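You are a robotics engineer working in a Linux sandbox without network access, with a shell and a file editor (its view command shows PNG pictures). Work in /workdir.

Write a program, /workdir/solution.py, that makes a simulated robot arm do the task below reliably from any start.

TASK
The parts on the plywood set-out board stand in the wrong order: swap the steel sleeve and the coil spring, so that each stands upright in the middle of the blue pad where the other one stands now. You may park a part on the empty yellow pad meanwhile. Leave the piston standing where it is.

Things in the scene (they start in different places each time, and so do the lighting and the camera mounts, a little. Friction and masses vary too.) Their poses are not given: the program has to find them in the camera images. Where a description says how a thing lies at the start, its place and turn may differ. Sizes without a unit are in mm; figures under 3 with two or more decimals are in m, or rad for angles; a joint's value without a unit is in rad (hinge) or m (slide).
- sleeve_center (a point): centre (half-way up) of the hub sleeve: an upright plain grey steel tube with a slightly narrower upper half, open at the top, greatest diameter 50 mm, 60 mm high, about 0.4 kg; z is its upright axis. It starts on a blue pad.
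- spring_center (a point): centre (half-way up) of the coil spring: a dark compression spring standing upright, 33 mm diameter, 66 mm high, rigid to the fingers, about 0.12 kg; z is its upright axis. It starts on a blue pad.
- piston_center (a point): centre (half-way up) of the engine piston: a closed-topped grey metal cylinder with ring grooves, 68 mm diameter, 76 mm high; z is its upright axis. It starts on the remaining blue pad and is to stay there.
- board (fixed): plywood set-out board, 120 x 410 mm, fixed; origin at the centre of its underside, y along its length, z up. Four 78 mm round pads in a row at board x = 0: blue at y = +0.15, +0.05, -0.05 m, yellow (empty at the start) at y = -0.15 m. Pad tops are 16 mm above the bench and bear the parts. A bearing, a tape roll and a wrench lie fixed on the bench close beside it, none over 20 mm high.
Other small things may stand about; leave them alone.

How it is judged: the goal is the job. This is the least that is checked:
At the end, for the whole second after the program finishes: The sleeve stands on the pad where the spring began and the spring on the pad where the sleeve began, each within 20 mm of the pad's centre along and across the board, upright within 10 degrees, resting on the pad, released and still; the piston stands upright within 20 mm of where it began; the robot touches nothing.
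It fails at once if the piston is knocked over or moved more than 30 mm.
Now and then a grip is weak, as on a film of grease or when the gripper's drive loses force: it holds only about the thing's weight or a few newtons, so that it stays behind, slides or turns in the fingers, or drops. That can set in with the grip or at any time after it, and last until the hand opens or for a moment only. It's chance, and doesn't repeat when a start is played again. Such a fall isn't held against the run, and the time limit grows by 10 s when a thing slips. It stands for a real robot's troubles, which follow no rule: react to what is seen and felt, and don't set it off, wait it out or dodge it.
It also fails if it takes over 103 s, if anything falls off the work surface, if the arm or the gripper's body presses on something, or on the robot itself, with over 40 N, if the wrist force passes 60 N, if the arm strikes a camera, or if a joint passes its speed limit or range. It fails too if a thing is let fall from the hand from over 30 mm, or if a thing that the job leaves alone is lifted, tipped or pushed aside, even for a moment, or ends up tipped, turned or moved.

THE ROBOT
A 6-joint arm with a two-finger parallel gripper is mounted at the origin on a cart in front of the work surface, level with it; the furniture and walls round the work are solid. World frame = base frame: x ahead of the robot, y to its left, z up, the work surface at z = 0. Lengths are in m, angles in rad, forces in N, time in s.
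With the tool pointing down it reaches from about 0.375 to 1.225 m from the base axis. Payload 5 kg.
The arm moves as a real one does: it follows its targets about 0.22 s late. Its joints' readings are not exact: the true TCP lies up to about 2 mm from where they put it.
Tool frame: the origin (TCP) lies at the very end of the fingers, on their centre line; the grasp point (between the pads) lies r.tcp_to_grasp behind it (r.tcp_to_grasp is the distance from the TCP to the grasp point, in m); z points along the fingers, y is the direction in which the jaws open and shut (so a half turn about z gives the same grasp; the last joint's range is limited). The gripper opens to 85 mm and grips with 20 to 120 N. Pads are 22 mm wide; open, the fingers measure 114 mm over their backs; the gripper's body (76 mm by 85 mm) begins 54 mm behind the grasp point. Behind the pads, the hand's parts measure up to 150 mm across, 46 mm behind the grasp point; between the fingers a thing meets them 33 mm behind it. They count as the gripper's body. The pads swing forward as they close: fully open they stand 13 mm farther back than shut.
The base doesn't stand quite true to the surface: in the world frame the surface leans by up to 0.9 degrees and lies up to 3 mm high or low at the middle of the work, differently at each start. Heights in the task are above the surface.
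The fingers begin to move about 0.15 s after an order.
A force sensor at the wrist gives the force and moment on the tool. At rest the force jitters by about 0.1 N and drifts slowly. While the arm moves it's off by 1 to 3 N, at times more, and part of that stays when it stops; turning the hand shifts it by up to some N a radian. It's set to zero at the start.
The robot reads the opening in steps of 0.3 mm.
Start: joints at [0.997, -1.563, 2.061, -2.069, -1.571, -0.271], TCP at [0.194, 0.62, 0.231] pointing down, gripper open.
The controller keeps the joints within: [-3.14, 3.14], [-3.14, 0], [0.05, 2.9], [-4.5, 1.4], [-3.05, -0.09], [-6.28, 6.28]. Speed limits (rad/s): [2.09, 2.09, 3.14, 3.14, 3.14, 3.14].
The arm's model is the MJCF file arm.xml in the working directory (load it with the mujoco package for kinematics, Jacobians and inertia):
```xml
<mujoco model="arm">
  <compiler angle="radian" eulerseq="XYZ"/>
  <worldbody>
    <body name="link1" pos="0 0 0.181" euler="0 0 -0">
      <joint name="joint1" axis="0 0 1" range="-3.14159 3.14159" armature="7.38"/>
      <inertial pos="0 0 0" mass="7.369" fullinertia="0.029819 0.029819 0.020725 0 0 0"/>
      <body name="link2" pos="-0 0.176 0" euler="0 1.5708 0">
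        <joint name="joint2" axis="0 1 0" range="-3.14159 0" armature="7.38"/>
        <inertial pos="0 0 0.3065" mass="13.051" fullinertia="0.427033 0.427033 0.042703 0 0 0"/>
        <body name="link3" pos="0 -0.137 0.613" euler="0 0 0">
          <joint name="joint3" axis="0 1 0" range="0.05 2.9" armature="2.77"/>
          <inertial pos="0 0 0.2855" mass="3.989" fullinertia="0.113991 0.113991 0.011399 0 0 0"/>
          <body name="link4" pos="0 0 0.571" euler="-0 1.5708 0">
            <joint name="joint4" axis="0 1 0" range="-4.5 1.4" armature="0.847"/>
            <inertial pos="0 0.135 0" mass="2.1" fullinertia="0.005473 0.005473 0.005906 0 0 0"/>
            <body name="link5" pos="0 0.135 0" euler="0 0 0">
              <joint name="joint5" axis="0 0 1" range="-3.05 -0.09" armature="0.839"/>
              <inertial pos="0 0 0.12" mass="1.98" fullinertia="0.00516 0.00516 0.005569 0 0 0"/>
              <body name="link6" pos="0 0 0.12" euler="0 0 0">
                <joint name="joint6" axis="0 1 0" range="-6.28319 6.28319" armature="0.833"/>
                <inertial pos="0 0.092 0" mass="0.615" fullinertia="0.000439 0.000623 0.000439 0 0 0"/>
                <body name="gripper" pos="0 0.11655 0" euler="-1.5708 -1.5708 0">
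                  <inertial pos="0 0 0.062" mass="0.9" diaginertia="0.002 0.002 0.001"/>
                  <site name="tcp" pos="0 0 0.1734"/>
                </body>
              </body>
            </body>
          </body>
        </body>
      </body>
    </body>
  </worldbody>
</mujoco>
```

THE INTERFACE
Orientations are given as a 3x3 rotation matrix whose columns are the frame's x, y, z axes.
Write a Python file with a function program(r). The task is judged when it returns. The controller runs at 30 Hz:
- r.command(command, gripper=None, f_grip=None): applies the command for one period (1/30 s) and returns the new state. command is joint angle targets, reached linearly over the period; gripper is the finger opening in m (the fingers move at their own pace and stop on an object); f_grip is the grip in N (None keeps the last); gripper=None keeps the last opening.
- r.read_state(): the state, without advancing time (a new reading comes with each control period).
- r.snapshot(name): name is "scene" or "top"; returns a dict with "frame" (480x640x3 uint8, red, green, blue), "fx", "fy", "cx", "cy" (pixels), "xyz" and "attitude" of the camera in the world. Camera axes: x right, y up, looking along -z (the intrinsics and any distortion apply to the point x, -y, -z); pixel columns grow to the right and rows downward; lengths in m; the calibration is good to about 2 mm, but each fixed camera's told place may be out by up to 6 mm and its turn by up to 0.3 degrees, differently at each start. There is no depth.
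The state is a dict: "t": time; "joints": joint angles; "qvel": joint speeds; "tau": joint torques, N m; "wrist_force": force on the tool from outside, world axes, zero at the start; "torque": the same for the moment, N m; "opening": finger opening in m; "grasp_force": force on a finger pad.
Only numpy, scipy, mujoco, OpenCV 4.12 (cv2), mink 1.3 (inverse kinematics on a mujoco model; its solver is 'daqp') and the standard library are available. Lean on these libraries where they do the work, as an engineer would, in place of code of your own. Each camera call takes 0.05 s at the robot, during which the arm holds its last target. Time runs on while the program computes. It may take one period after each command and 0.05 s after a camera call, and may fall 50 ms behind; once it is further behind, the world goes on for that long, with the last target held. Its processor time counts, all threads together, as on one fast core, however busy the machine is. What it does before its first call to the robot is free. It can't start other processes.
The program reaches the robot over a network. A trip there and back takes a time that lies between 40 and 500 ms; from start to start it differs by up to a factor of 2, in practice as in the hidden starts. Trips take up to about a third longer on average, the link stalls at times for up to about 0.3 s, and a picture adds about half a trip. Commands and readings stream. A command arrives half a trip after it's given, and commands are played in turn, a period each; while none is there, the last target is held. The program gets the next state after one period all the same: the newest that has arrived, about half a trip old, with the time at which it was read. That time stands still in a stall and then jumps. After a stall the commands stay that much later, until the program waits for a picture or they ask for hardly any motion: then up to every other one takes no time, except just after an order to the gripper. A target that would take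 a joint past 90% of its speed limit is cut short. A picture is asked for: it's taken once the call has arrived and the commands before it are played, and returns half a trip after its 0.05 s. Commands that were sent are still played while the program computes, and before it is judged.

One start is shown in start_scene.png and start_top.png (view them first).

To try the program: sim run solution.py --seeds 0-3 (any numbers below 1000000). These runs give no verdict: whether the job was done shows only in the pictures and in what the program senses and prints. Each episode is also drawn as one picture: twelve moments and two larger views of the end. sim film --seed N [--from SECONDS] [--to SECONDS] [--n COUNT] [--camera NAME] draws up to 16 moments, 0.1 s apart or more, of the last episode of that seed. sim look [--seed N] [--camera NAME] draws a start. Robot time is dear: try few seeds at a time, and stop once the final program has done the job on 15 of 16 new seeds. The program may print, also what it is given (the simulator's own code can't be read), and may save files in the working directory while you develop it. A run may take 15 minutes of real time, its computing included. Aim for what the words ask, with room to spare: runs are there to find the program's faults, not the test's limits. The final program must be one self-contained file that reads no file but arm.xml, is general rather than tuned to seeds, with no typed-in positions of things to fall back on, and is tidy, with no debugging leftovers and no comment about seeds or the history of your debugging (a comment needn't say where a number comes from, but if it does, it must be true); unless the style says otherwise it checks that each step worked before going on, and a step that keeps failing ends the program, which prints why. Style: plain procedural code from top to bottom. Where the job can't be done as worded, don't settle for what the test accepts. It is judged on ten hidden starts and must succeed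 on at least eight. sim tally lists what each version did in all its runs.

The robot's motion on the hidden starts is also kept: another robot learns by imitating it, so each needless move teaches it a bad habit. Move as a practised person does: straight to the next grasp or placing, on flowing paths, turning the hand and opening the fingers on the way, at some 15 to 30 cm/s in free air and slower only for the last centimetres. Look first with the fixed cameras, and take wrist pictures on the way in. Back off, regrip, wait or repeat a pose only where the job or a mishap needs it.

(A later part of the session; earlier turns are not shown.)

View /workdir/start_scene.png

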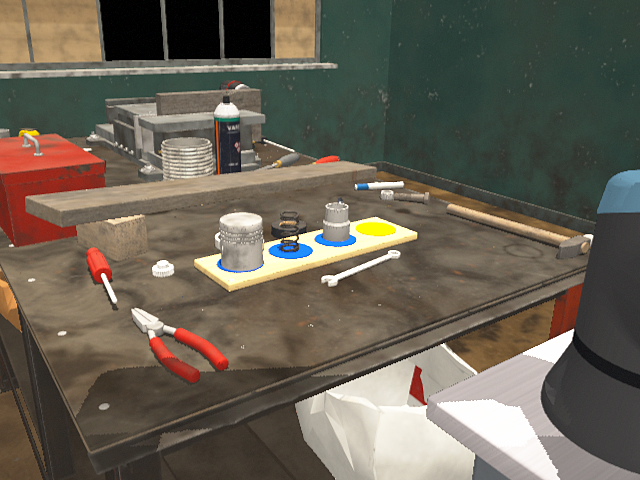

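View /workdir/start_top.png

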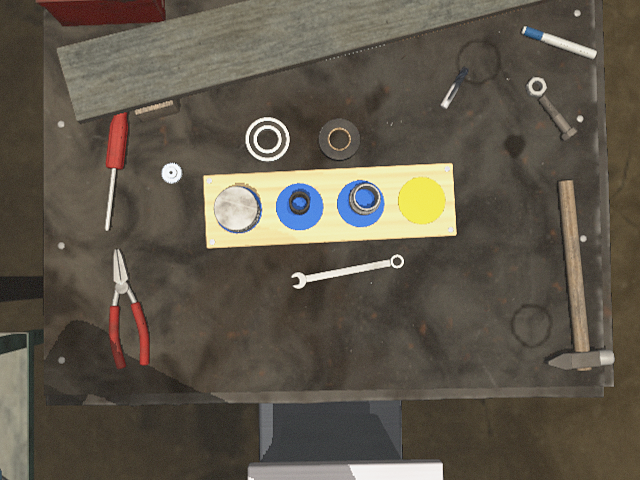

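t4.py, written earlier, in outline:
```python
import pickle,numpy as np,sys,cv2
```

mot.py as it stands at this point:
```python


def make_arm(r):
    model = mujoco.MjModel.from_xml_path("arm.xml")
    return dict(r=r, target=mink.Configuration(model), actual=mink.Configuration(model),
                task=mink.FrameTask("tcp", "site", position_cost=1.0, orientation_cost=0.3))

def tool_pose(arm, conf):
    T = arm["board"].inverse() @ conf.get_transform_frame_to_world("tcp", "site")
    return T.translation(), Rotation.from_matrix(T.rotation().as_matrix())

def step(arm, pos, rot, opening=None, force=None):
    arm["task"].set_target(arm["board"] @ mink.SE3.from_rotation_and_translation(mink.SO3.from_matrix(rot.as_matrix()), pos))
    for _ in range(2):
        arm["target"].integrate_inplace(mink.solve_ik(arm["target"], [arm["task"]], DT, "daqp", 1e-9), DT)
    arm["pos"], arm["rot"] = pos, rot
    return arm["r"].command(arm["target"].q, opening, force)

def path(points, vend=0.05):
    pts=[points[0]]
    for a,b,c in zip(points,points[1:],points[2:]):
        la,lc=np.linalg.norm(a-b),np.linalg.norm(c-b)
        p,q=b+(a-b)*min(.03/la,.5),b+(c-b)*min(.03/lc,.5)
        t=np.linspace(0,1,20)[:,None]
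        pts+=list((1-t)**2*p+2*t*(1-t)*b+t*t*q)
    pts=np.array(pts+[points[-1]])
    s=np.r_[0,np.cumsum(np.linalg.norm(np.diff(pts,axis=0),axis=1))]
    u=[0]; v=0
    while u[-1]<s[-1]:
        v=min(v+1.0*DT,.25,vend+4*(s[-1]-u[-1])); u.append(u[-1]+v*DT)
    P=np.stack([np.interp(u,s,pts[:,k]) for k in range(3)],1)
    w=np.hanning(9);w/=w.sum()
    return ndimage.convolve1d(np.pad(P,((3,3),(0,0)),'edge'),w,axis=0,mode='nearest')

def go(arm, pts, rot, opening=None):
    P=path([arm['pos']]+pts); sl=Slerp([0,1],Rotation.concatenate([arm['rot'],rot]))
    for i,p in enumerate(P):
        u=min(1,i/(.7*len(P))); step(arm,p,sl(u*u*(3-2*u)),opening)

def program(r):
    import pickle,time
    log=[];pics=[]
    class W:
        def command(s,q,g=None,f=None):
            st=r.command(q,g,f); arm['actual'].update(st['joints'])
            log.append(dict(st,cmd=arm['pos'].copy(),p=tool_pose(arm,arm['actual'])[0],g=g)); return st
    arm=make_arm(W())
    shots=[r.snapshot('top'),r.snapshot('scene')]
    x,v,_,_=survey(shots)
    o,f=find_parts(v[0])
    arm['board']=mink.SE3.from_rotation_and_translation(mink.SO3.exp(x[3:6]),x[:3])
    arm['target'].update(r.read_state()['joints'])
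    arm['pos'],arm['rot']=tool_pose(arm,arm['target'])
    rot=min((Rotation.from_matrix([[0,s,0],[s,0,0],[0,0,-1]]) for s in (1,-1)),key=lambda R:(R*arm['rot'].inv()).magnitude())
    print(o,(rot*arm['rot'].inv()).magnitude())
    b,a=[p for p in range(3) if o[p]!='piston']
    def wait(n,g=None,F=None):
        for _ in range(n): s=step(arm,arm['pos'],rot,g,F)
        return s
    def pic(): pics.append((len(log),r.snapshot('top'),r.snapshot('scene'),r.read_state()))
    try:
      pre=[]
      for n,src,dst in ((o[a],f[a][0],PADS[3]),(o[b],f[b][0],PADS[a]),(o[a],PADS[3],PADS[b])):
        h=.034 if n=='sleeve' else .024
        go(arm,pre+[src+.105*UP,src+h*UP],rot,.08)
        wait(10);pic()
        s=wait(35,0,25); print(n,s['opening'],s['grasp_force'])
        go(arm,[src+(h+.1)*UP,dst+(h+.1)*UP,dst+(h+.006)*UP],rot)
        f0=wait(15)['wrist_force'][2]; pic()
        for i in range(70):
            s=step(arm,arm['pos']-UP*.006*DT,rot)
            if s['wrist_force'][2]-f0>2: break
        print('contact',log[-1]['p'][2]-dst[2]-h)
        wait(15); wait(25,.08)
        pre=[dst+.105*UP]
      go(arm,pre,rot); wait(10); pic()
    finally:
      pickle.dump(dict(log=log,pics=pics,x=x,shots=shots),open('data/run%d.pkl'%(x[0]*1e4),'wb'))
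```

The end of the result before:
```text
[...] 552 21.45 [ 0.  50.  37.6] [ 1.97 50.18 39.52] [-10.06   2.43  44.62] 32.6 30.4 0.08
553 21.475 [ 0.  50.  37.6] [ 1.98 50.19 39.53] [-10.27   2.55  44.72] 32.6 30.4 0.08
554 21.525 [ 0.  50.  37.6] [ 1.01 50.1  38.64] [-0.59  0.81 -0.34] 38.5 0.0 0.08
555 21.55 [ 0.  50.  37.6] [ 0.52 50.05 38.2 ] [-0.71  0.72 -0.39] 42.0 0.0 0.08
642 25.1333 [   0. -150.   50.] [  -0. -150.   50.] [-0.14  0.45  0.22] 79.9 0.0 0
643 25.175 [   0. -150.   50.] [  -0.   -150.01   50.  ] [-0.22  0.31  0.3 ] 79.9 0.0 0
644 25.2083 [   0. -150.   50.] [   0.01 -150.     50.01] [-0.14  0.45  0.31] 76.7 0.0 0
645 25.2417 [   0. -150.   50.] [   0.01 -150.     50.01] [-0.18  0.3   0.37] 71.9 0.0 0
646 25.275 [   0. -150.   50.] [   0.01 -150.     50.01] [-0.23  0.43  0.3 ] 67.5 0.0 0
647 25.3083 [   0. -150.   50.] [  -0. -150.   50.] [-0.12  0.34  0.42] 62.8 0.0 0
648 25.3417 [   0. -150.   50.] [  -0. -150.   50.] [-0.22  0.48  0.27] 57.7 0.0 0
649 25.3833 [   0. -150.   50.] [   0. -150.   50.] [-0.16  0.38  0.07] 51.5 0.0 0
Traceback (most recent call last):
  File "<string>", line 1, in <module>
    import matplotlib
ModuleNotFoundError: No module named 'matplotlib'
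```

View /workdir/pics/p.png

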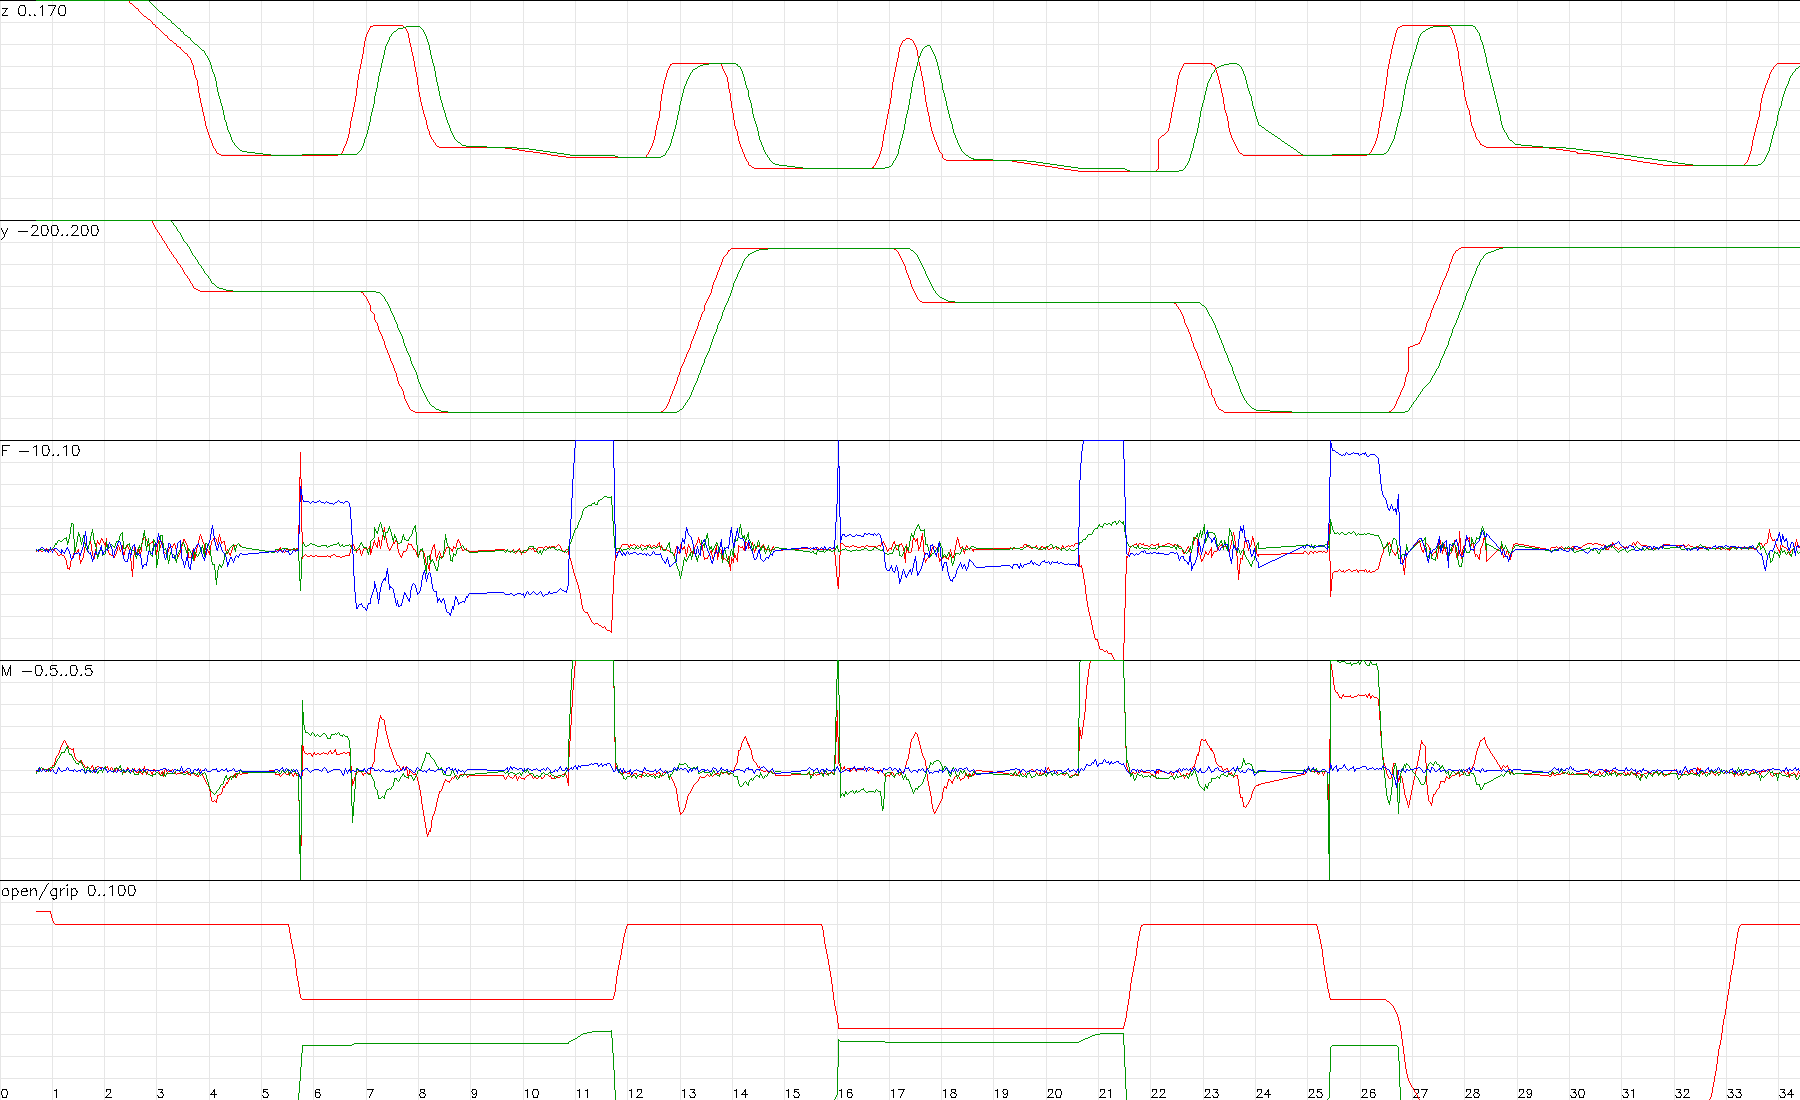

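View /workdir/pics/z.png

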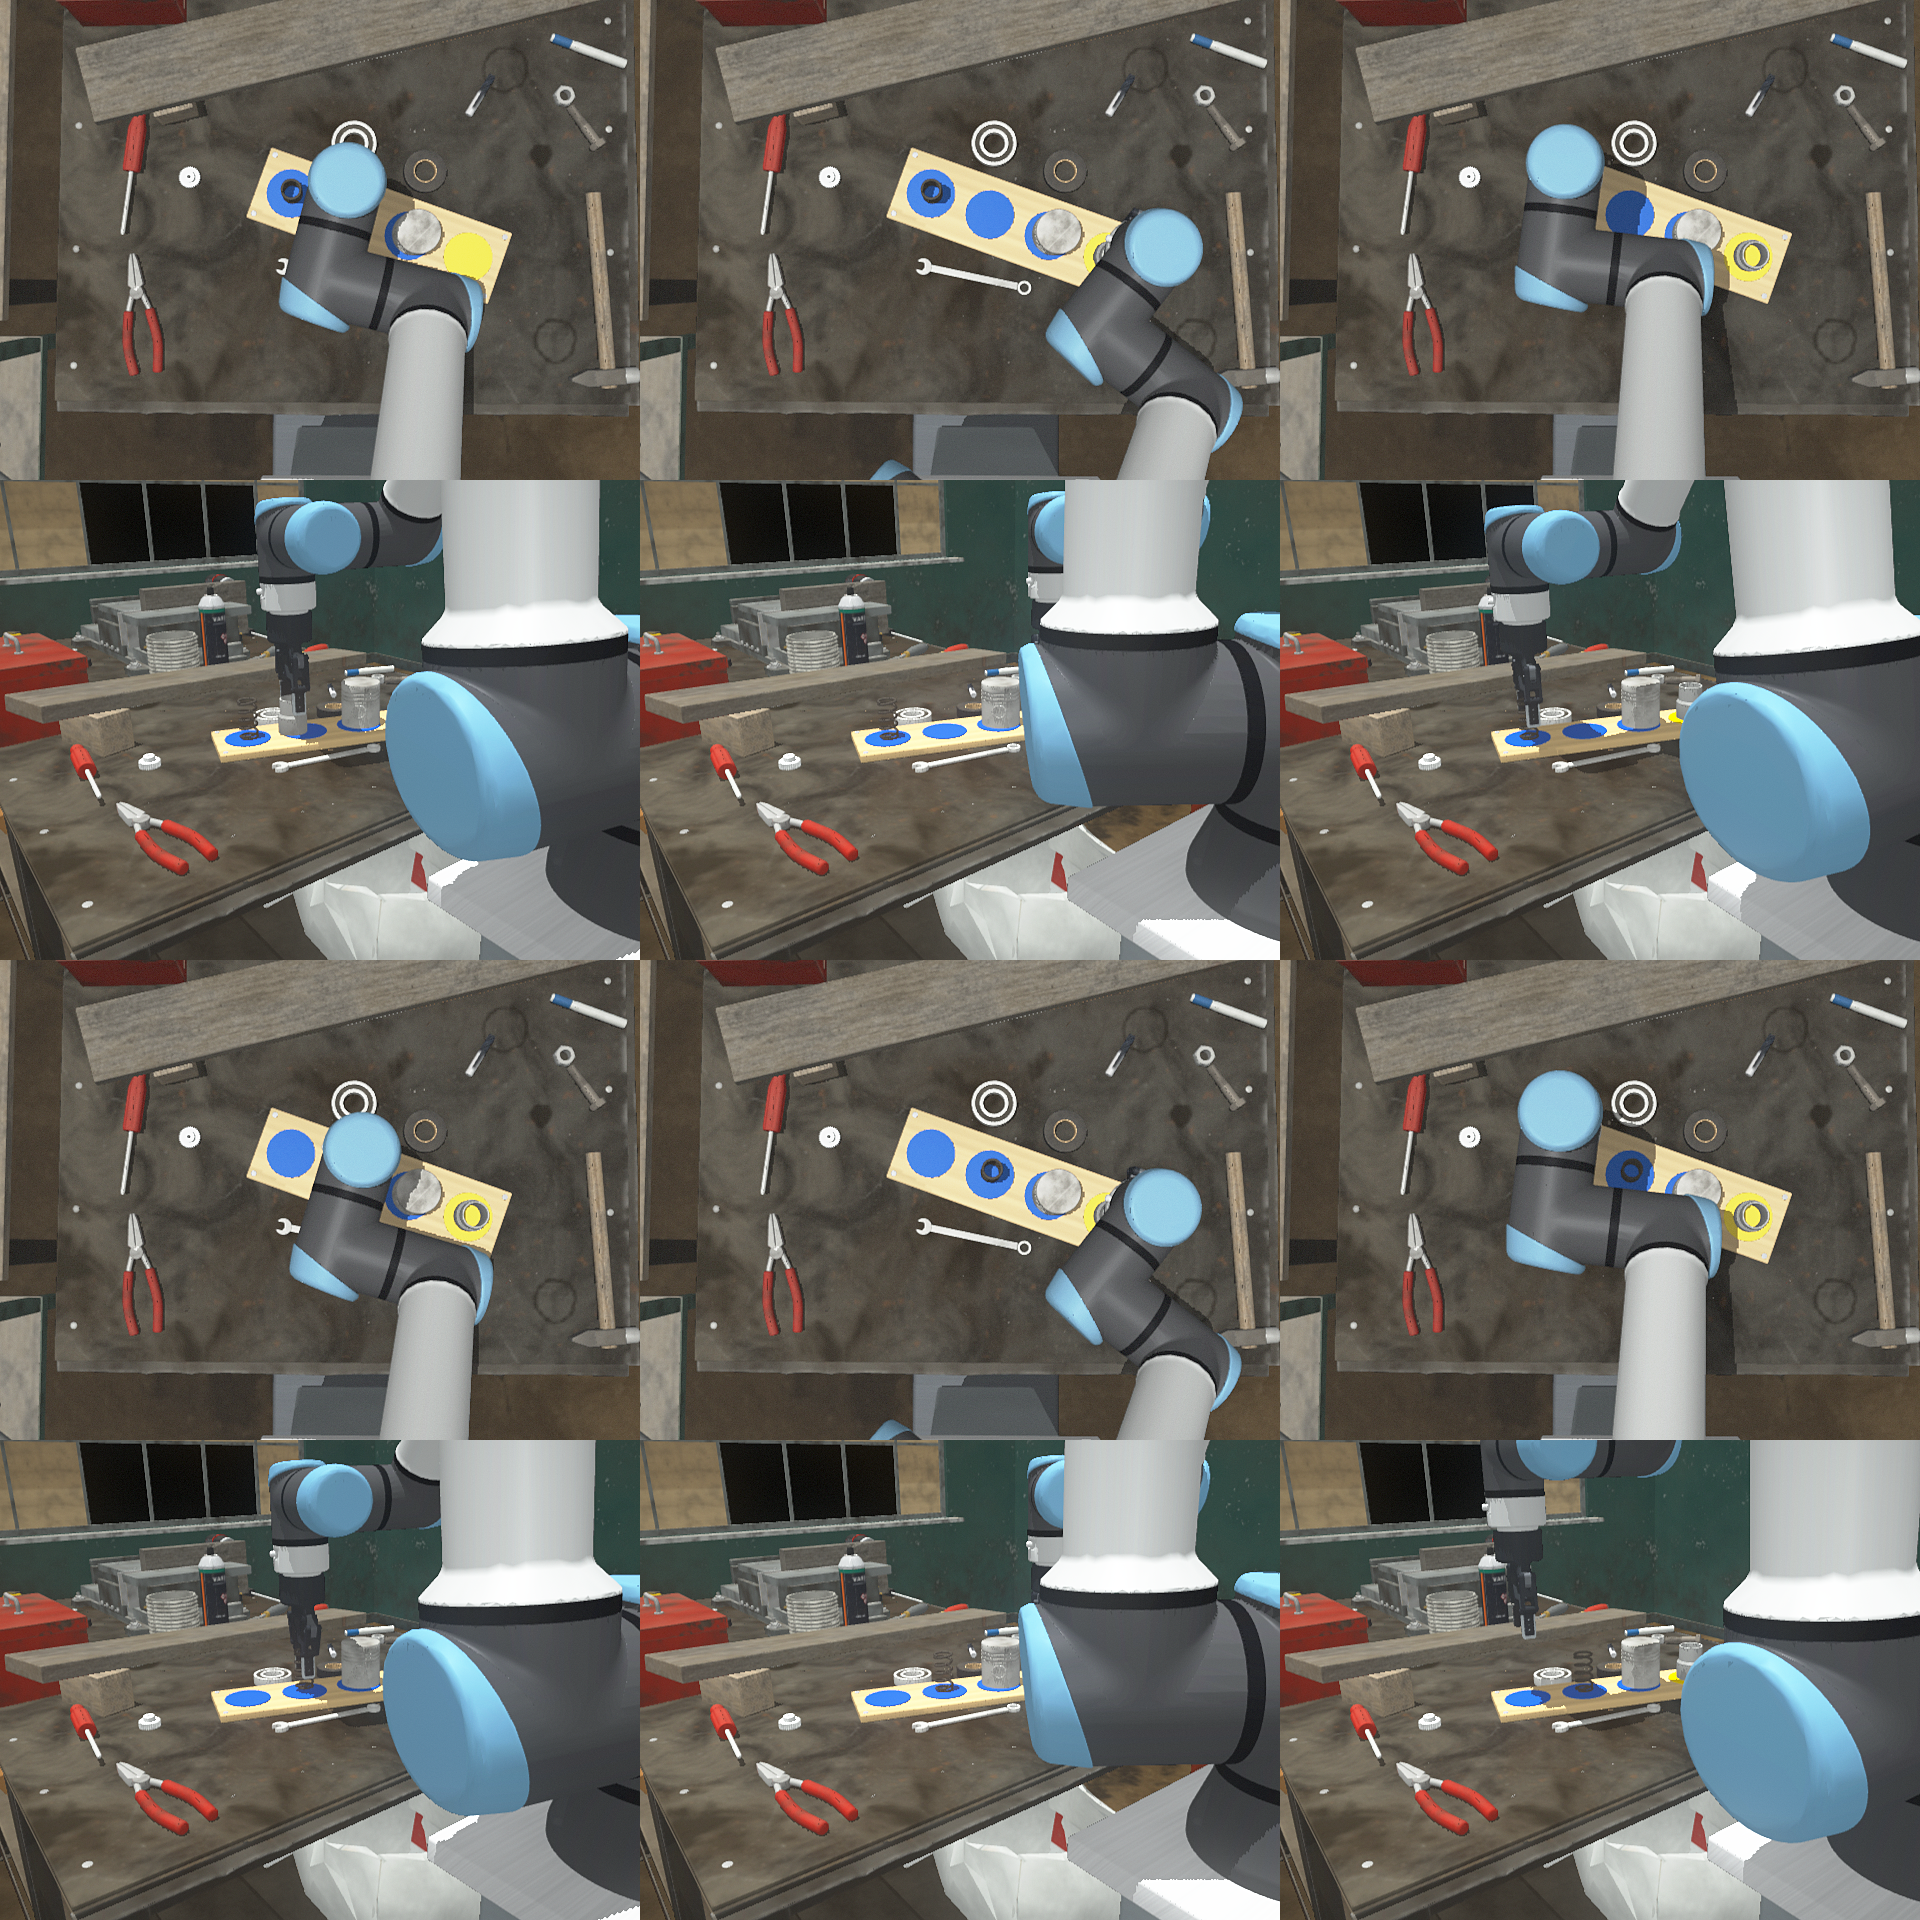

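```bash
cd /workdir; cat > t5.py <<'E'
from t4 import *
for n in (5544,4879):
  L=pickle.load(open(f'data/run{n}.pkl','rb'))['log']
  k=next(i for i,l in enumerate(L) if l['opening']<.02)
  for i in range(k-22,k+2):
    l=L[i];print(i,l['t'],l['cmd']*1e3,l['p']*1e3,l['wrist_force'],l['torque'],round(l['opening']*1e3,1),round(l['grasp_force'],1),l['g'])
plot(L,'pics/p.png')
for n in (4879,5588):
  L=pickle.load(open(f'data/run{n}.pkl','rb'))['log']
  for l in L[-22:]: print(l['t'],l['cmd']*1e3,l['p']*1e3,l['wrist_force'])
L=pickle.load(open(f'data/run5544.pkl','rb'))['log']
for l in L[90:125]: print(l['t'],l['cmd']*1e3,l['p']*1e3,l['opening'],l['g'])
E
python t5.py
```

View /workdir/pics/p.png

View /workdir/pics/film_19_1.png

```text
671 26.1083 [   0.   -150.     50.04] [   0.36 -150.12   50.35] [-1.77  1.4   8.85] [0.34 0.48 0.01] 45.6 24.6 None
672 26.1333 [   0.   -150.     50.26] [   0.37 -150.11   50.36] [-2.01  1.46  8.54] [0.33 0.47 0.  ] 45.6 24.6 None
673 26.175 [   0.  -150.    50.9] [   0.37 -150.11   50.36] [-1.86  1.53  8.6 ] [0.35 0.48 0.01] 45.6 24.6 None
674 26.2 [   0.   -150.     52.23] [   0.37 -150.11   50.35] [-2.02  1.39  8.65] [0.32 0.49 0.01] 45.6 24.6 None
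675 26.2417 [   0.   -150.     54.49] [   0.36 -150.12   50.35] [-1.96  1.44  8.71] [0.34 0.48 0.01] 45.6 24.6 None
676 26.275 [   0.   -150.     57.83] [   0.37 -150.12   50.36] [-1.95  1.31  8.69] [0.33 0.48 0.  ] 45.6 24.6 None
677 26.3083 [   0.   -150.     62.27] [   0.37 -150.11   50.35] [-1.81  1.35  8.54] [0.33 0.49 0.01] 45.6 24.6 None
678 26.3417 [   0.   -150.     67.81] [   0.37 -150.11   50.36] [-1.72  1.27  8.31] [0.32 0.44 0.  ] 45.6 24.6 None
679 26.375 [   0.   -150.     74.34] [   0.36 -150.12   50.38] [-1.18  1.09  7.43] [0.27 0.32 0.01] 45.6 24.7 None
680 26.4 [   0.   -150.     81.69] [   0.35 -150.1    50.44] [-0.61  0.64  5.57] [0.12 0.13 0.  ] 45.6 24.9 None
681 26.4417 [   0.  -150.    89.6] [   0.27 -150.08   50.67] [-0.17  0.17  4.87] [0.04 0.02 0.02] 45.6 24.9 None
682 26.4667 [   0.  -150.    97.8] [   0.27 -150.09   51.  ] [0.21 0.15 4.73] [ 0.03 -0.02  0.01] 45.6 24.9 None
683 26.5083 [   0.   -149.94  106.11] [   0.25 -150.09   52.04] [0.32 0.37 4.5 ] [-0.01 -0.1   0.01] 45.3 24.9 None
684 26.525 [   0.   -149.66  114.4 ] [   0.24 -150.08   52.66] [0.43 0.69 3.9 ] [-0.03 -0.13  0.  ] 45.0 24.9 None
685 26.5667 [   0.   -148.78  122.55] [   0.22 -150.09   54.89] [ 0.71 -0.5   3.63] [-0.04 -0.16 -0.  ] 44.4 24.8 None
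686 26.6083 [   0.   -146.8   130.25] [   0.21 -150.09   58.19] [0.13 0.34 4.17] [-0.03 -0.1  -0.02] 43.5 24.8 None
687 26.6417 [   0.   -143.3   137.07] [   0.22 -150.1    61.7 ] [-0.2   1.    3.57] [ 0.03 -0.01 -0.02] 42.3 24.8 None
688 26.6833 [   0.   -138.13  142.51] [   0.26 -150.11   67.16] [-0.51  0.97  3.74] [ 0.03  0.03 -0.05] 40.8 24.7 None
689 26.7 [   0.   -131.52  146.3 ] [   0.29 -150.12   69.66] [-0.36  0.88  3.23] [ 0.02  0.01 -0.08] 40.0 24.6 None
690 26.7417 [   0.   -123.94  148.52] [   0.46 -150.17   76.7 ] [ 0.1  -0.76  5.01] [-0.05 -0.2  -0.  ] 37.0 23.7 None
691 26.7667 [   0.   -115.85  149.56] [   0.53 -150.16   81.31] [-0.23 -0.66 -1.18] [-0.02 -0.02 -0.01] 32.9 0.0 None
692 26.8083 [   0.   -107.57  149.92] [   0.52 -149.94   89.44] [-1.08 -0.45 -1.31] [-0.04 -0.    0.01] 26.3 0.0 None
693 26.85 [  0.   -99.24 149.99] [   0.64 -149.49   98.16] [-2.25 -0.42 -0.82] [-0.1   0.03 -0.01] 19.5 0.0 None
694 26.875 [  0.   -90.91 150.  ] [   0.75 -148.9   103.5 ] [-1.15 -0.51 -0.15] [-0.13  0.01 -0.01] 15.7 0.0 None
421 15.9917 [-18.2  159.1   50.04] [-17.89 158.97  50.25] [1.34 3.46 5.49] [ 0.14  0.18 -0.05] 46.2 25.0 None
422 16.025 [-18.2  159.1   50.26] [-17.89 158.98  50.25] [1.21 3.62 5.6 ] [ 0.15  0.2  -0.05] 46.2 25.0 None
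423 16.0667 [-18.2 159.1  50.9] [-17.89 158.97  50.25] [1.17 3.64 5.53] [ 0.15  0.19 -0.05] 46.2 25.0 None
424 16.1 [-18.2  159.1   52.23] [-17.89 158.97  50.25] [1.38 3.59 5.62] [ 0.15  0.2  -0.03] 46.2 25.0 None
425 16.1333 [-18.2  159.1   54.49] [-17.9  158.97  50.24] [1.13 3.67 5.51] [ 0.15  0.19 -0.05] 46.2 25.0 None
426 16.1667 [-18.2  159.1   57.83] [-17.9  158.97  50.25] [1.31 3.6  5.63] [ 0.14  0.19 -0.05] 46.2 25.0 None
427 16.2 [-18.2  159.1   62.27] [-17.9  158.97  50.25] [1.13 3.57 5.22] [ 0.14  0.17 -0.06] 46.2 25.0 None
428 16.2333 [-18.2  159.1   67.81] [-17.9  158.97  50.28] [1.7  3.6  4.41] [ 0.14  0.01 -0.06] 46.2 25.0 None
429 16.2667 [-18.2  159.1   74.34] [-17.92 158.98  50.37] [2.17 3.71 3.53] [ 0.11 -0.16 -0.05] 46.2 25.0 None
430 16.3 [-18.2  159.1   81.69] [-17.94 158.99  50.6 ] [2.35 3.63 3.37] [ 0.08 -0.17 -0.05] 46.2 25.0 None
431 16.325 [-18.2 159.1  89.6] [-17.95 158.99  50.95] [2.8  3.55 3.36] [ 0.07 -0.22 -0.05] 46.2 25.0 None
432 16.3667 [-18.2 159.1  97.8] [-17.97 158.98  52.  ] [2.8  3.09 2.98] [ 0.1  -0.31 -0.05] 45.9 25.0 None
433 16.4 [-18.2  159.04 106.11] [-17.97 158.98  53.41] [3.22 3.38 2.93] [ 0.11 -0.38 -0.05] 45.3 25.0 None
434 16.4333 [-18.17 158.76 114.4 ] [-17.96 158.98  55.44] [3.54 3.47 2.95] [ 0.14 -0.42 -0.04] 45.0 25.0 None
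435 16.4667 [-18.09 157.89 122.55] [-17.95 158.97  58.18] [3.21 3.48 1.74] [ 0.12 -0.41 -0.06] 44.1 24.9 None
436 16.4833 [-17.92 155.92 130.25] [-17.93 158.96  59.84] [2.74 3.06 2.09] [ 0.12 -0.39 -0.04] 43.8 24.9 None
437 16.5333 [-17.62 152.43 137.07] [-17.84 158.9   65.97] [2.28 3.58 2.27] [ 0.08 -0.26 -0.04] 42.0 24.8 None
438 16.5667 [-17.17 147.28 142.51] [-17.76 158.85  70.97] [1.79 3.05 2.06] [ 0.03 -0.14 -0.04] 40.6 24.7 None
439 16.5917 [-16.6  140.69 146.3 ] [-17.68 158.8   75.15] [1.75 3.6  2.79] [ 0.04 -0.06 -0.01] 39.1 24.4 None
440 16.6333 [-15.94 133.14 148.52] [-17.65 158.72  82.73] [ 1.97  3.28 -1.1 ] [ 0.02  0.01 -0.03] 32.9 0.0 None
441 16.6667 [-15.24 125.08 149.56] [-17.57 158.56  89.32] [ 1.75  2.25 -0.38] [ 0.05 -0.   -0.03] 27.5 0.0 None
442 16.7 [-14.52 116.83 149.92] [-17.42 158.15  96.26] [ 2.12  3.64 -0.59] [ 0.07  0.   -0.04] 22.2 0.0 None
443 16.7333 [-13.8  108.53 149.99] [-17.23 157.34 103.34] [ 2.11  4.73 -0.25] [ 0.1   0.02 -0.04] 16.9 0.0 None
444 16.7667 [-13.08 100.23 150.  ] [-17.   155.92 110.38] [1.91 3.7  0.41] [ 0.14  0.02 -0.05] 11.5 0.0 None
27.7917 [  0.   117.35 139.44] [  1.01   2.63 140.1 ] [0.87 2.41 0.21]
27.825 [  0.   125.38 138.22] [  1.02  10.94 140.1 ] [ 0.96  2.75 -0.06]
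27.8583 [  0.   132.82 135.74] [  1.04  19.25 140.1 ] [ 2.19  3.37 -1.03]
27.8917 [  0.   139.19 131.63] [  1.05  27.56 140.11] [ 2.18  3.09 -1.6 ]
27.925 [  0.   144.06 125.91] [  1.06  35.89 140.1 ] [ 1.02  2.59 -0.31]
27.95 [  0.   147.26 118.89] [  1.07  42.13 140.09] [ 2.08  1.76 -1.06]
27.9917 [  0.   149.   111.08] [  1.13  52.5  140.14] [ 2.52  3.03 -1.18]
28.025 [  0.   149.74 102.97] [  1.14  60.83 140.12] [ 2.38  3.77 -1.12]
28.0583 [  0.   149.96  94.94] [  1.12  69.17 140.08] [ 1.5   3.13 -1.37]
28.0917 [  0.   150.    87.32] [  1.12  77.49 140.01] [ 3.19  3.48 -0.42]
28.1167 [  0.   150.    80.33] [  1.13  83.7  139.91] [ 2.98  3.5  -0.22]
28.1583 [  0.   150.    74.12] [  1.19  93.94 139.47] [ 1.79  4.5  -0.44]
28.1917 [  0.   150.    68.71] [  1.21 101.95 138.67] [ 1.49  3.6  -0.16]
28.225 [  0.   150.    64.01] [  1.22 109.59 137.23] [2.88 4.02 0.91]
28.2583 [  0.   150.    59.94] [  1.19 116.69 134.92] [1.47 3.14 0.47]
28.2917 [  0.   150.    56.42] [  1.22 123.   131.82] [2.3  3.38 0.39]
28.325 [  0.   150.    53.36] [  1.22 128.47 127.8 ] [2.36 3.02 0.39]
28.35 [  0.   150.    50.77] [  1.21 131.97 124.23] [ 2.83  3.56 -0.17]
28.35 [  0.   150.    48.72] [  1.21 131.97 124.23] [ 2.83  3.56 -0.17]
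28.425 [  0.   150.    47.29] [  1.12 139.7  111.36] [ 1.79  2.84 -0.14]
28.45 [  0.   150.    46.46] [  1.08 141.49 106.66] [ 2.42  3.13 -1.01]
28.4917 [  0.  150.   46.1] [  1.   143.83  98.72] [-0.6   2.87 29.62]
10.25 [   0. -150.   39.] [  -0.08 -149.98   41.73] [ 0.05 -0.72 -1.29]
10.2917 [   0.  -150.    38.8] [  -0.08 -149.98   41.49] [ 0.15 -0.53 -1.5 ]
10.3333 [   0.  -150.    38.6] [  -0.07 -149.98   41.25] [ 0.2  -0.33 -1.3 ]
10.3583 [   0.  -150.    38.4] [  -0.07 -149.99   41.1 ] [ 0.26 -0.53 -1.19]
10.3833 [   0.  -150.    38.2] [  -0.07 -149.98   40.95] [-0.03 -0.04 -1.08]
10.425 [   0. -150.   38.] [  -0.08 -149.98   40.7 ] [-0.   -0.38 -1.21]
10.4583 [   0.  -150.    37.8] [  -0.08 -149.98   40.5 ] [ 0.11 -0.39 -1.15]
10.475 [   0.  -150.    37.6] [  -0.07 -149.97   40.4 ] [-0.02 -0.43 -1.56]
10.5333 [   0.  -150.    37.4] [  -0.07 -149.98   40.06] [-2.5   1.12  7.44]
10.5667 [   0.  -150.    37.4] [   0.12 -150.01   40.02] [-2.82  1.04 10.75]
10.5917 [   0.  -150.    37.4] [   0.26 -150.05   40.  ] [-3.65  1.32 14.38]
10.6333 [   0.  -150.    37.4] [   0.47 -150.09   39.93] [-5.06  2.02 19.41]
10.6667 [   0.  -150.    37.4] [   0.66 -150.13   39.9 ] [-5.83  2.8  24.23]
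10.7 [   0.  -150.    37.4] [   0.83 -150.17   39.86] [-6.68  3.64 28.99]
10.725 [   0.  -150.    37.4] [   0.95 -150.2    39.83] [-7.66  3.93 32.28]
10.7583 [   0.  -150.    37.4] [   1.12 -150.23   39.78] [-8.85  4.23 36.62]
10.7917 [   0.  -150.    37.4] [   1.3  -150.27   39.75] [-10.1    4.39  41.31]
10.825 [   0.  -150.    37.4] [   1.46 -150.31   39.71] [-11.11   4.76  45.6 ]
10.8583 [   0.  -150.    37.4] [   1.64 -150.33   39.68] [-12.16   5.2   49.45]
10.8833 [   0.  -150.    37.4] [   1.74 -150.36   39.65] [-12.86   5.25  51.33]
10.925 [   0.  -150.    37.4] [   1.89 -150.39   39.62] [-13.09   5.5   54.26]
10.9583 [   0.  -150.    37.4] [   1.99 -150.41   39.61] [-13.42   5.67  55.72]
3.7083 [ -8.23  79.59 118.54] [-80.92 135.27 137.2 ] 0.07991999999999999 0.08
3.725 [ -3.53  76.08 113.46] [-77.62 132.8  136.59] 0.07991999999999999 0.08
3.7667 [ -0.02  73.45 107.13] [-69.38 126.63 135.07] 0.07991999999999999 0.08
3.8 [ 2.26 71.75 99.98] [-62.78 121.69 133.84] 0.07991999999999999 0.08
3.825 [ 3.49 70.83 92.62] [-57.84 117.99 132.91] 0.07991999999999999 0.08
3.8667 [ 4.02 70.44 85.6 ] [-49.61 111.84 131.3 ] 0.07991999999999999 0.08
3.9 [ 4.17 70.32 79.25] [-43.05 106.95 129.87] 0.07991999999999999 0.08
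3.9333 [ 4.2  70.3  73.69] [-36.58 102.15 128.18] 0.07991999999999999 0.08
3.9583 [ 4.2  70.3  68.86] [-31.85  98.64 126.63] 0.07991999999999999 0.08
4.0 [ 4.2  70.3  64.68] [-24.37  93.1  123.34] 0.07991999999999999 0.08
4.0417 [ 4.2  70.3  61.06] [-17.68  88.1  118.93] 0.07991999999999999 0.08
4.0667 [ 4.2  70.3  57.92] [-14.14  85.44 115.76] 0.07991999999999999 0.08
4.0917 [ 4.2  70.3  55.24] [-11.03  83.07 112.21] 0.07991999999999999 0.08
4.1333 [ 4.2  70.3  53.09] [ -6.75  79.74 105.68] 0.07991999999999999 0.08
4.1667 [ 4.2  70.3  51.54] [ -4.11  77.63 100.12] 0.07991999999999999 0.08
4.2 [ 4.2 70.3 50.6] [-2.04 75.94 94.52] 0.07991999999999999 0.08
4.2333 [ 4.2  70.3  50.16] [-0.47 74.61 89.01] 0.07991999999999999 0.08
4.2667 [ 4.2  70.3  50.02] [ 0.73 73.58 83.74] 0.07991999999999999 0.08
4.3 [ 4.2 70.3 50. ] [ 1.62 72.79 78.78] 0.07991999999999999 0.08
4.3333 [ 4.2 70.3 50. ] [ 2.29 72.18 74.2 ] 0.07991999999999999 None
4.3583 [ 4.2 70.3 50. ] [ 2.66 71.81 71.02] 0.07991999999999999 None
4.4 [ 4.2 70.3 50. ] [ 3.13 71.35 66.29] 0.07991999999999999 None
4.4333 [ 4.2 70.3 50. ] [ 3.37 71.09 63.02] 0.07991999999999999 None
4.4667 [ 4.2 70.3 50. ] [ 3.55 70.88 60.24] 0.07991999999999999 None
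4.5083 [ 4.2 70.3 50. ] [ 3.72 70.7  57.53] 0.07991999999999999 None
4.525 [ 4.2 70.3 50. ] [ 3.77 70.64 56.61] 0.07991999999999999 None
4.55 [ 4.2 70.3 50. ] [ 3.82 70.56 55.39] 0.07991999999999999 None
4.6 [ 4.2 70.3 50. ] [ 3.92 70.47 53.57] 0.07991999999999999 None
4.6333 [ 4.2 70.3 50. ] [ 3.97 70.42 52.69] 0.07991999999999999 None
5.25 [ 4.2 70.3 50. ] [ 4.2  70.3  50.02] 0.07991999999999999 0
5.275 [ 4.2 70.3 50. ] [ 4.2  70.3  50.01] 0.07991999999999999 0
5.3083 [ 4.2 70.3 50. ] [ 4.2  70.3  50.01] 0.07991999999999999 0
5.3417 [ 4.2 70.3 50. ] [ 4.2 70.3 50. ] 0.07991999999999999 0
5.3667 [ 4.2 70.3 50. ] [ 4.2  70.3  50.01] 0.07991999999999999 0
5.4 [ 4.2 70.3 50. ] [ 4.21 70.3  50.01] 0.07991999999999999 0
```

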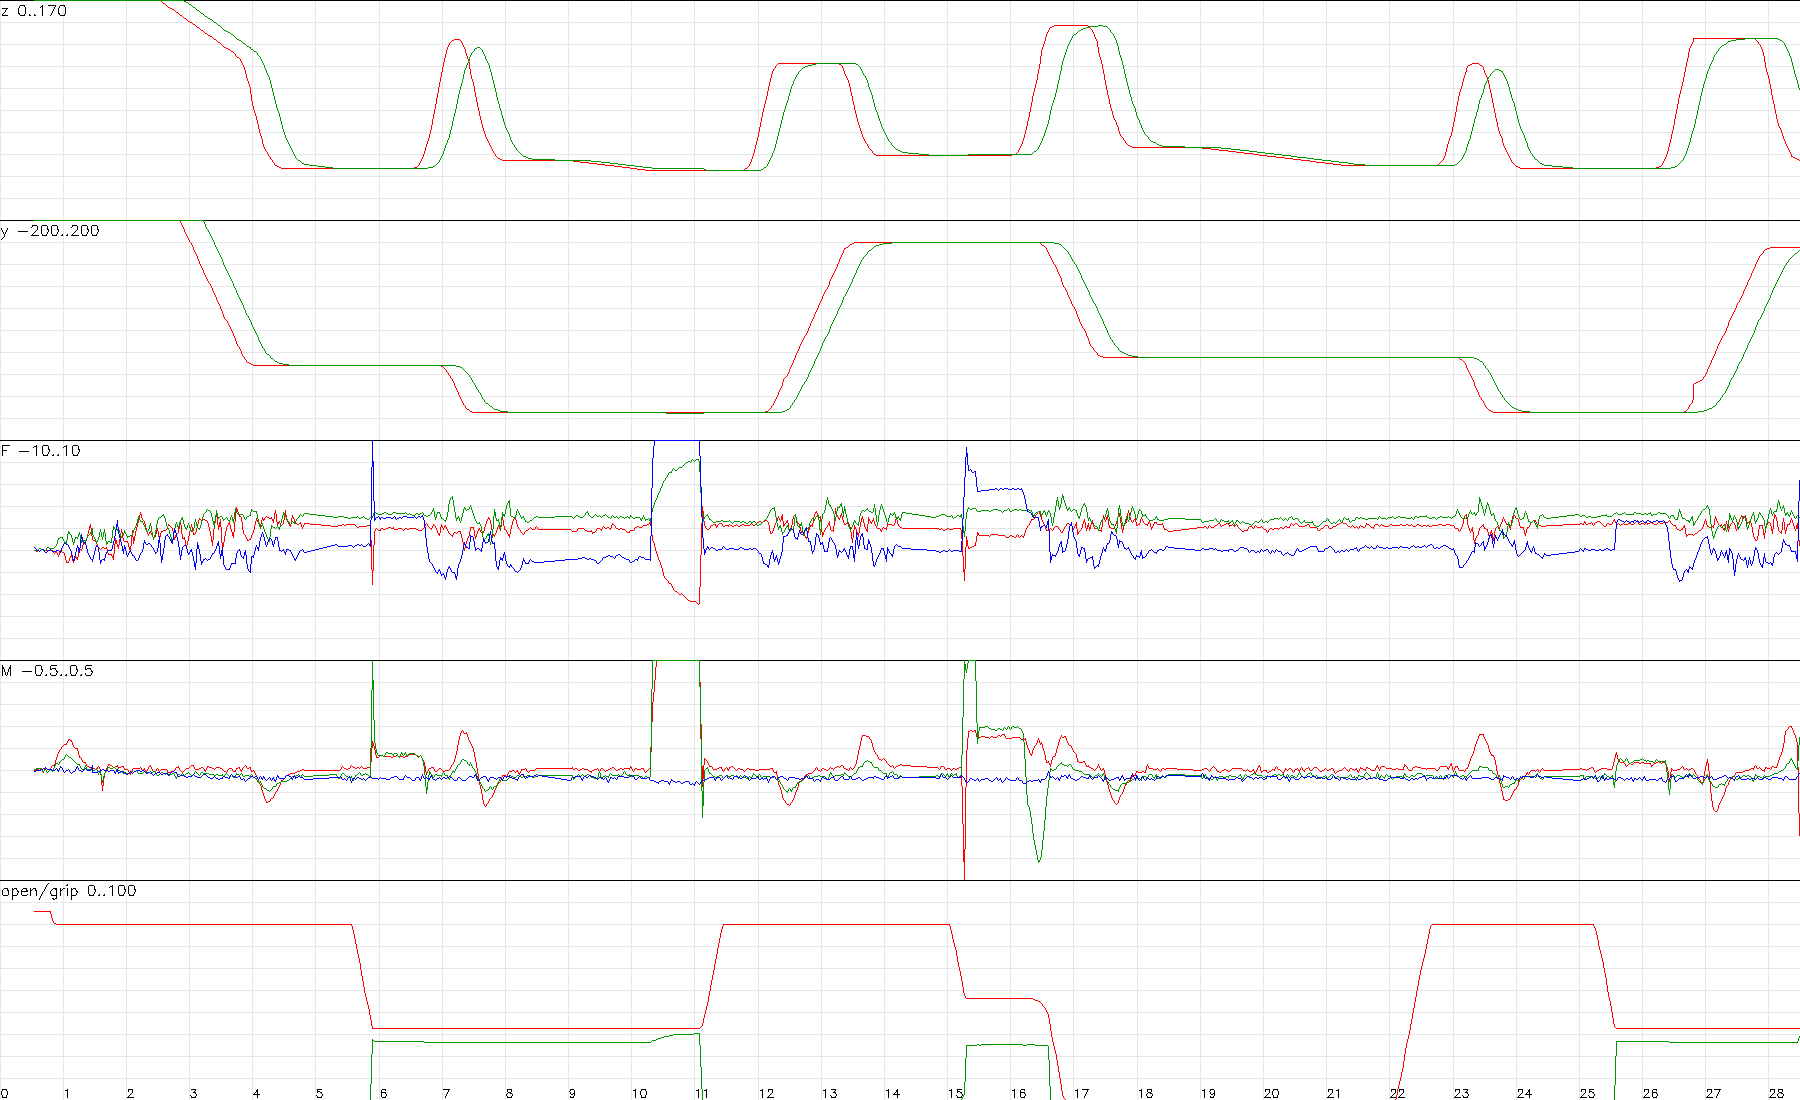

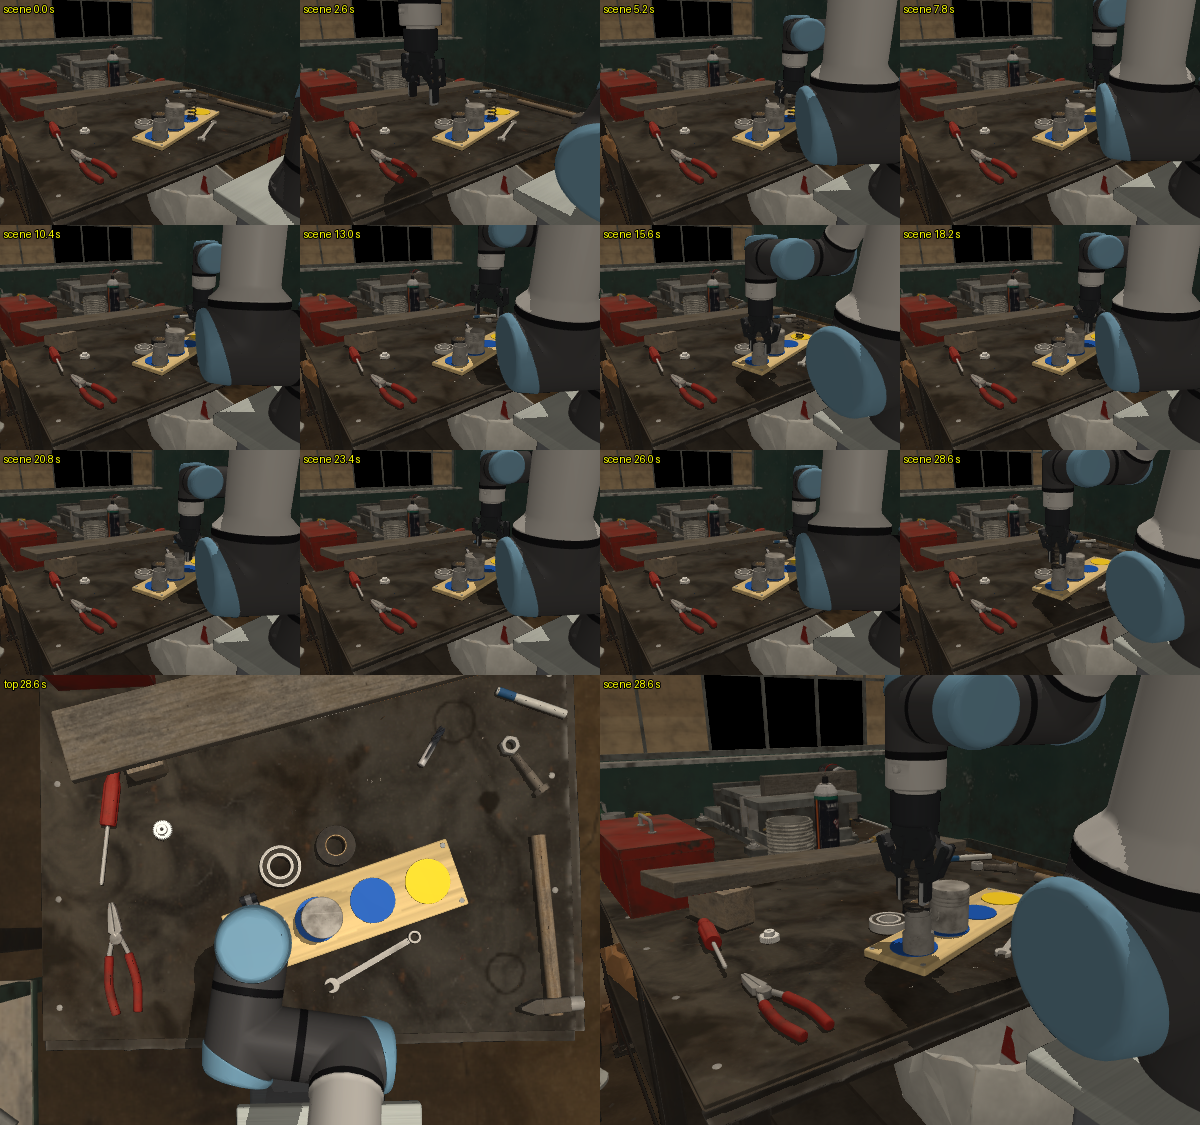

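```bash
cd /workdir; python - <<'E'
s=open('mot.py').read()
a=s.index("      for n,src,dst in"); b=s.index("    finally:")
s=s[:a]+'''      for k in (b,a):
        n,src=o[k],f[k][0]
        h=.015 if n=='sleeve' else .028
        go(arm,pre+[src+.105*UP,src+h*UP],rot,.08)
        wait(8)
        s=wait(25,0,20); w=s['opening']; print(n,w,s['grasp_force'])
        go(arm,[src+(h+.004)*UP],rot); wait(10)
        for d in (-6,-3,-2,-1.5,-1,-.7,-.4,-.2,0,.2,.4,.7,1,1.5):
            s=wait(16,w+d*1e-3); print(d,round(s['opening']*1e3,2),round(s['grasp_force'],1),s['wrist_force'].round(1))
            if s['grasp_force']<.5: break
        wait(20,.08)
        pre=[src+.105*UP]
'''+s[b:].replace('data/run','data/ease')
open('p2.py','w').write(open('v.py').read()+s)
E
sim run p2.py --seeds 2
```

```text
seed 2: ran (25.92 s, 0.12 s of it while the program computed)
  peaks (forces smoothed over 0.04 s; joint_speed as a share of its limit): {'wrist_N': 4.87, 'joint_speed': 0.23}
  printed:
    ('piston', 'sleeve', 'spring') 0.017832656332030534
    sleeve 0.048544 21.28093684092164
    -6 48.54 21.2 [ 0.2 -0.1 -3.1]
    -3 48.54 21.2 [ 0.  -0.1 -2.9]
    -2 48.54 21.2 [ 0.1 -0.1 -3. ]
    -1.5 48.54 21.2 [-0.1 -0.  -3.1]
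    -1 48.54 21.2 [ 0.2 -0.1 -2.8]
    -0.7 48.54 21.2 [ 0.1 -0.1 -3. ]
    -0.4 48.54 21.2 [ 0.3  0.  -3. ]
    -0.2 48.54 21.2 [ 0.  -0.1 -2.7]
    0 48.54 18.3 [ 0.2 -0.1 -3. ]
    0.2 48.84 13.8 [ 0.1 -0.  -3. ]
    0.4 48.84 9.7 [-0.  -0.2 -3. ]
    0.7 49.14 4.5 [ 0.1  0.  -3.1]
    1 49.43 0.7 [-0.4 -0.4 -0.5]
    1.5 50.02 0.1 [-0.4 -0.4  0.1]
    spring 0.03256 22.31477290391922
    -6 32.56 22.2 [ 0.1 -0.2 -1.3]
    -3 32.56 22.2 [ 0.  -0.  -1.4]
    -2 32.56 22.2 [ 0.1  0.  -1.2]
    -1.5 32.56 22.2 [ 0.  -0.1 -1.4]
    -1 32.56 22.2 [ 0.1 -0.2 -1.4]
    -0.7 32.56 22.2 [ 0.1 -0.1 -1.3]
    -0.4 32.56 22.2 [ 0.1 -0.  -1.3]
    -0.2 32.56 22.2 [ 0.2  0.1 -1.4]
    0 32.56 22.2 [ 0.2 -0.2 -1.5]
    0.2 32.86 14.3 [-0.  -0.  -1.4]
    0.4 32.86 6.8 [ 0.  -0.1 -1.4]
    0.7 33.15 0.0 [-0.  -0.1 -0.3]
seed 2 drawn, picture: /workdir/pics/film_20_2.png
1 run
```

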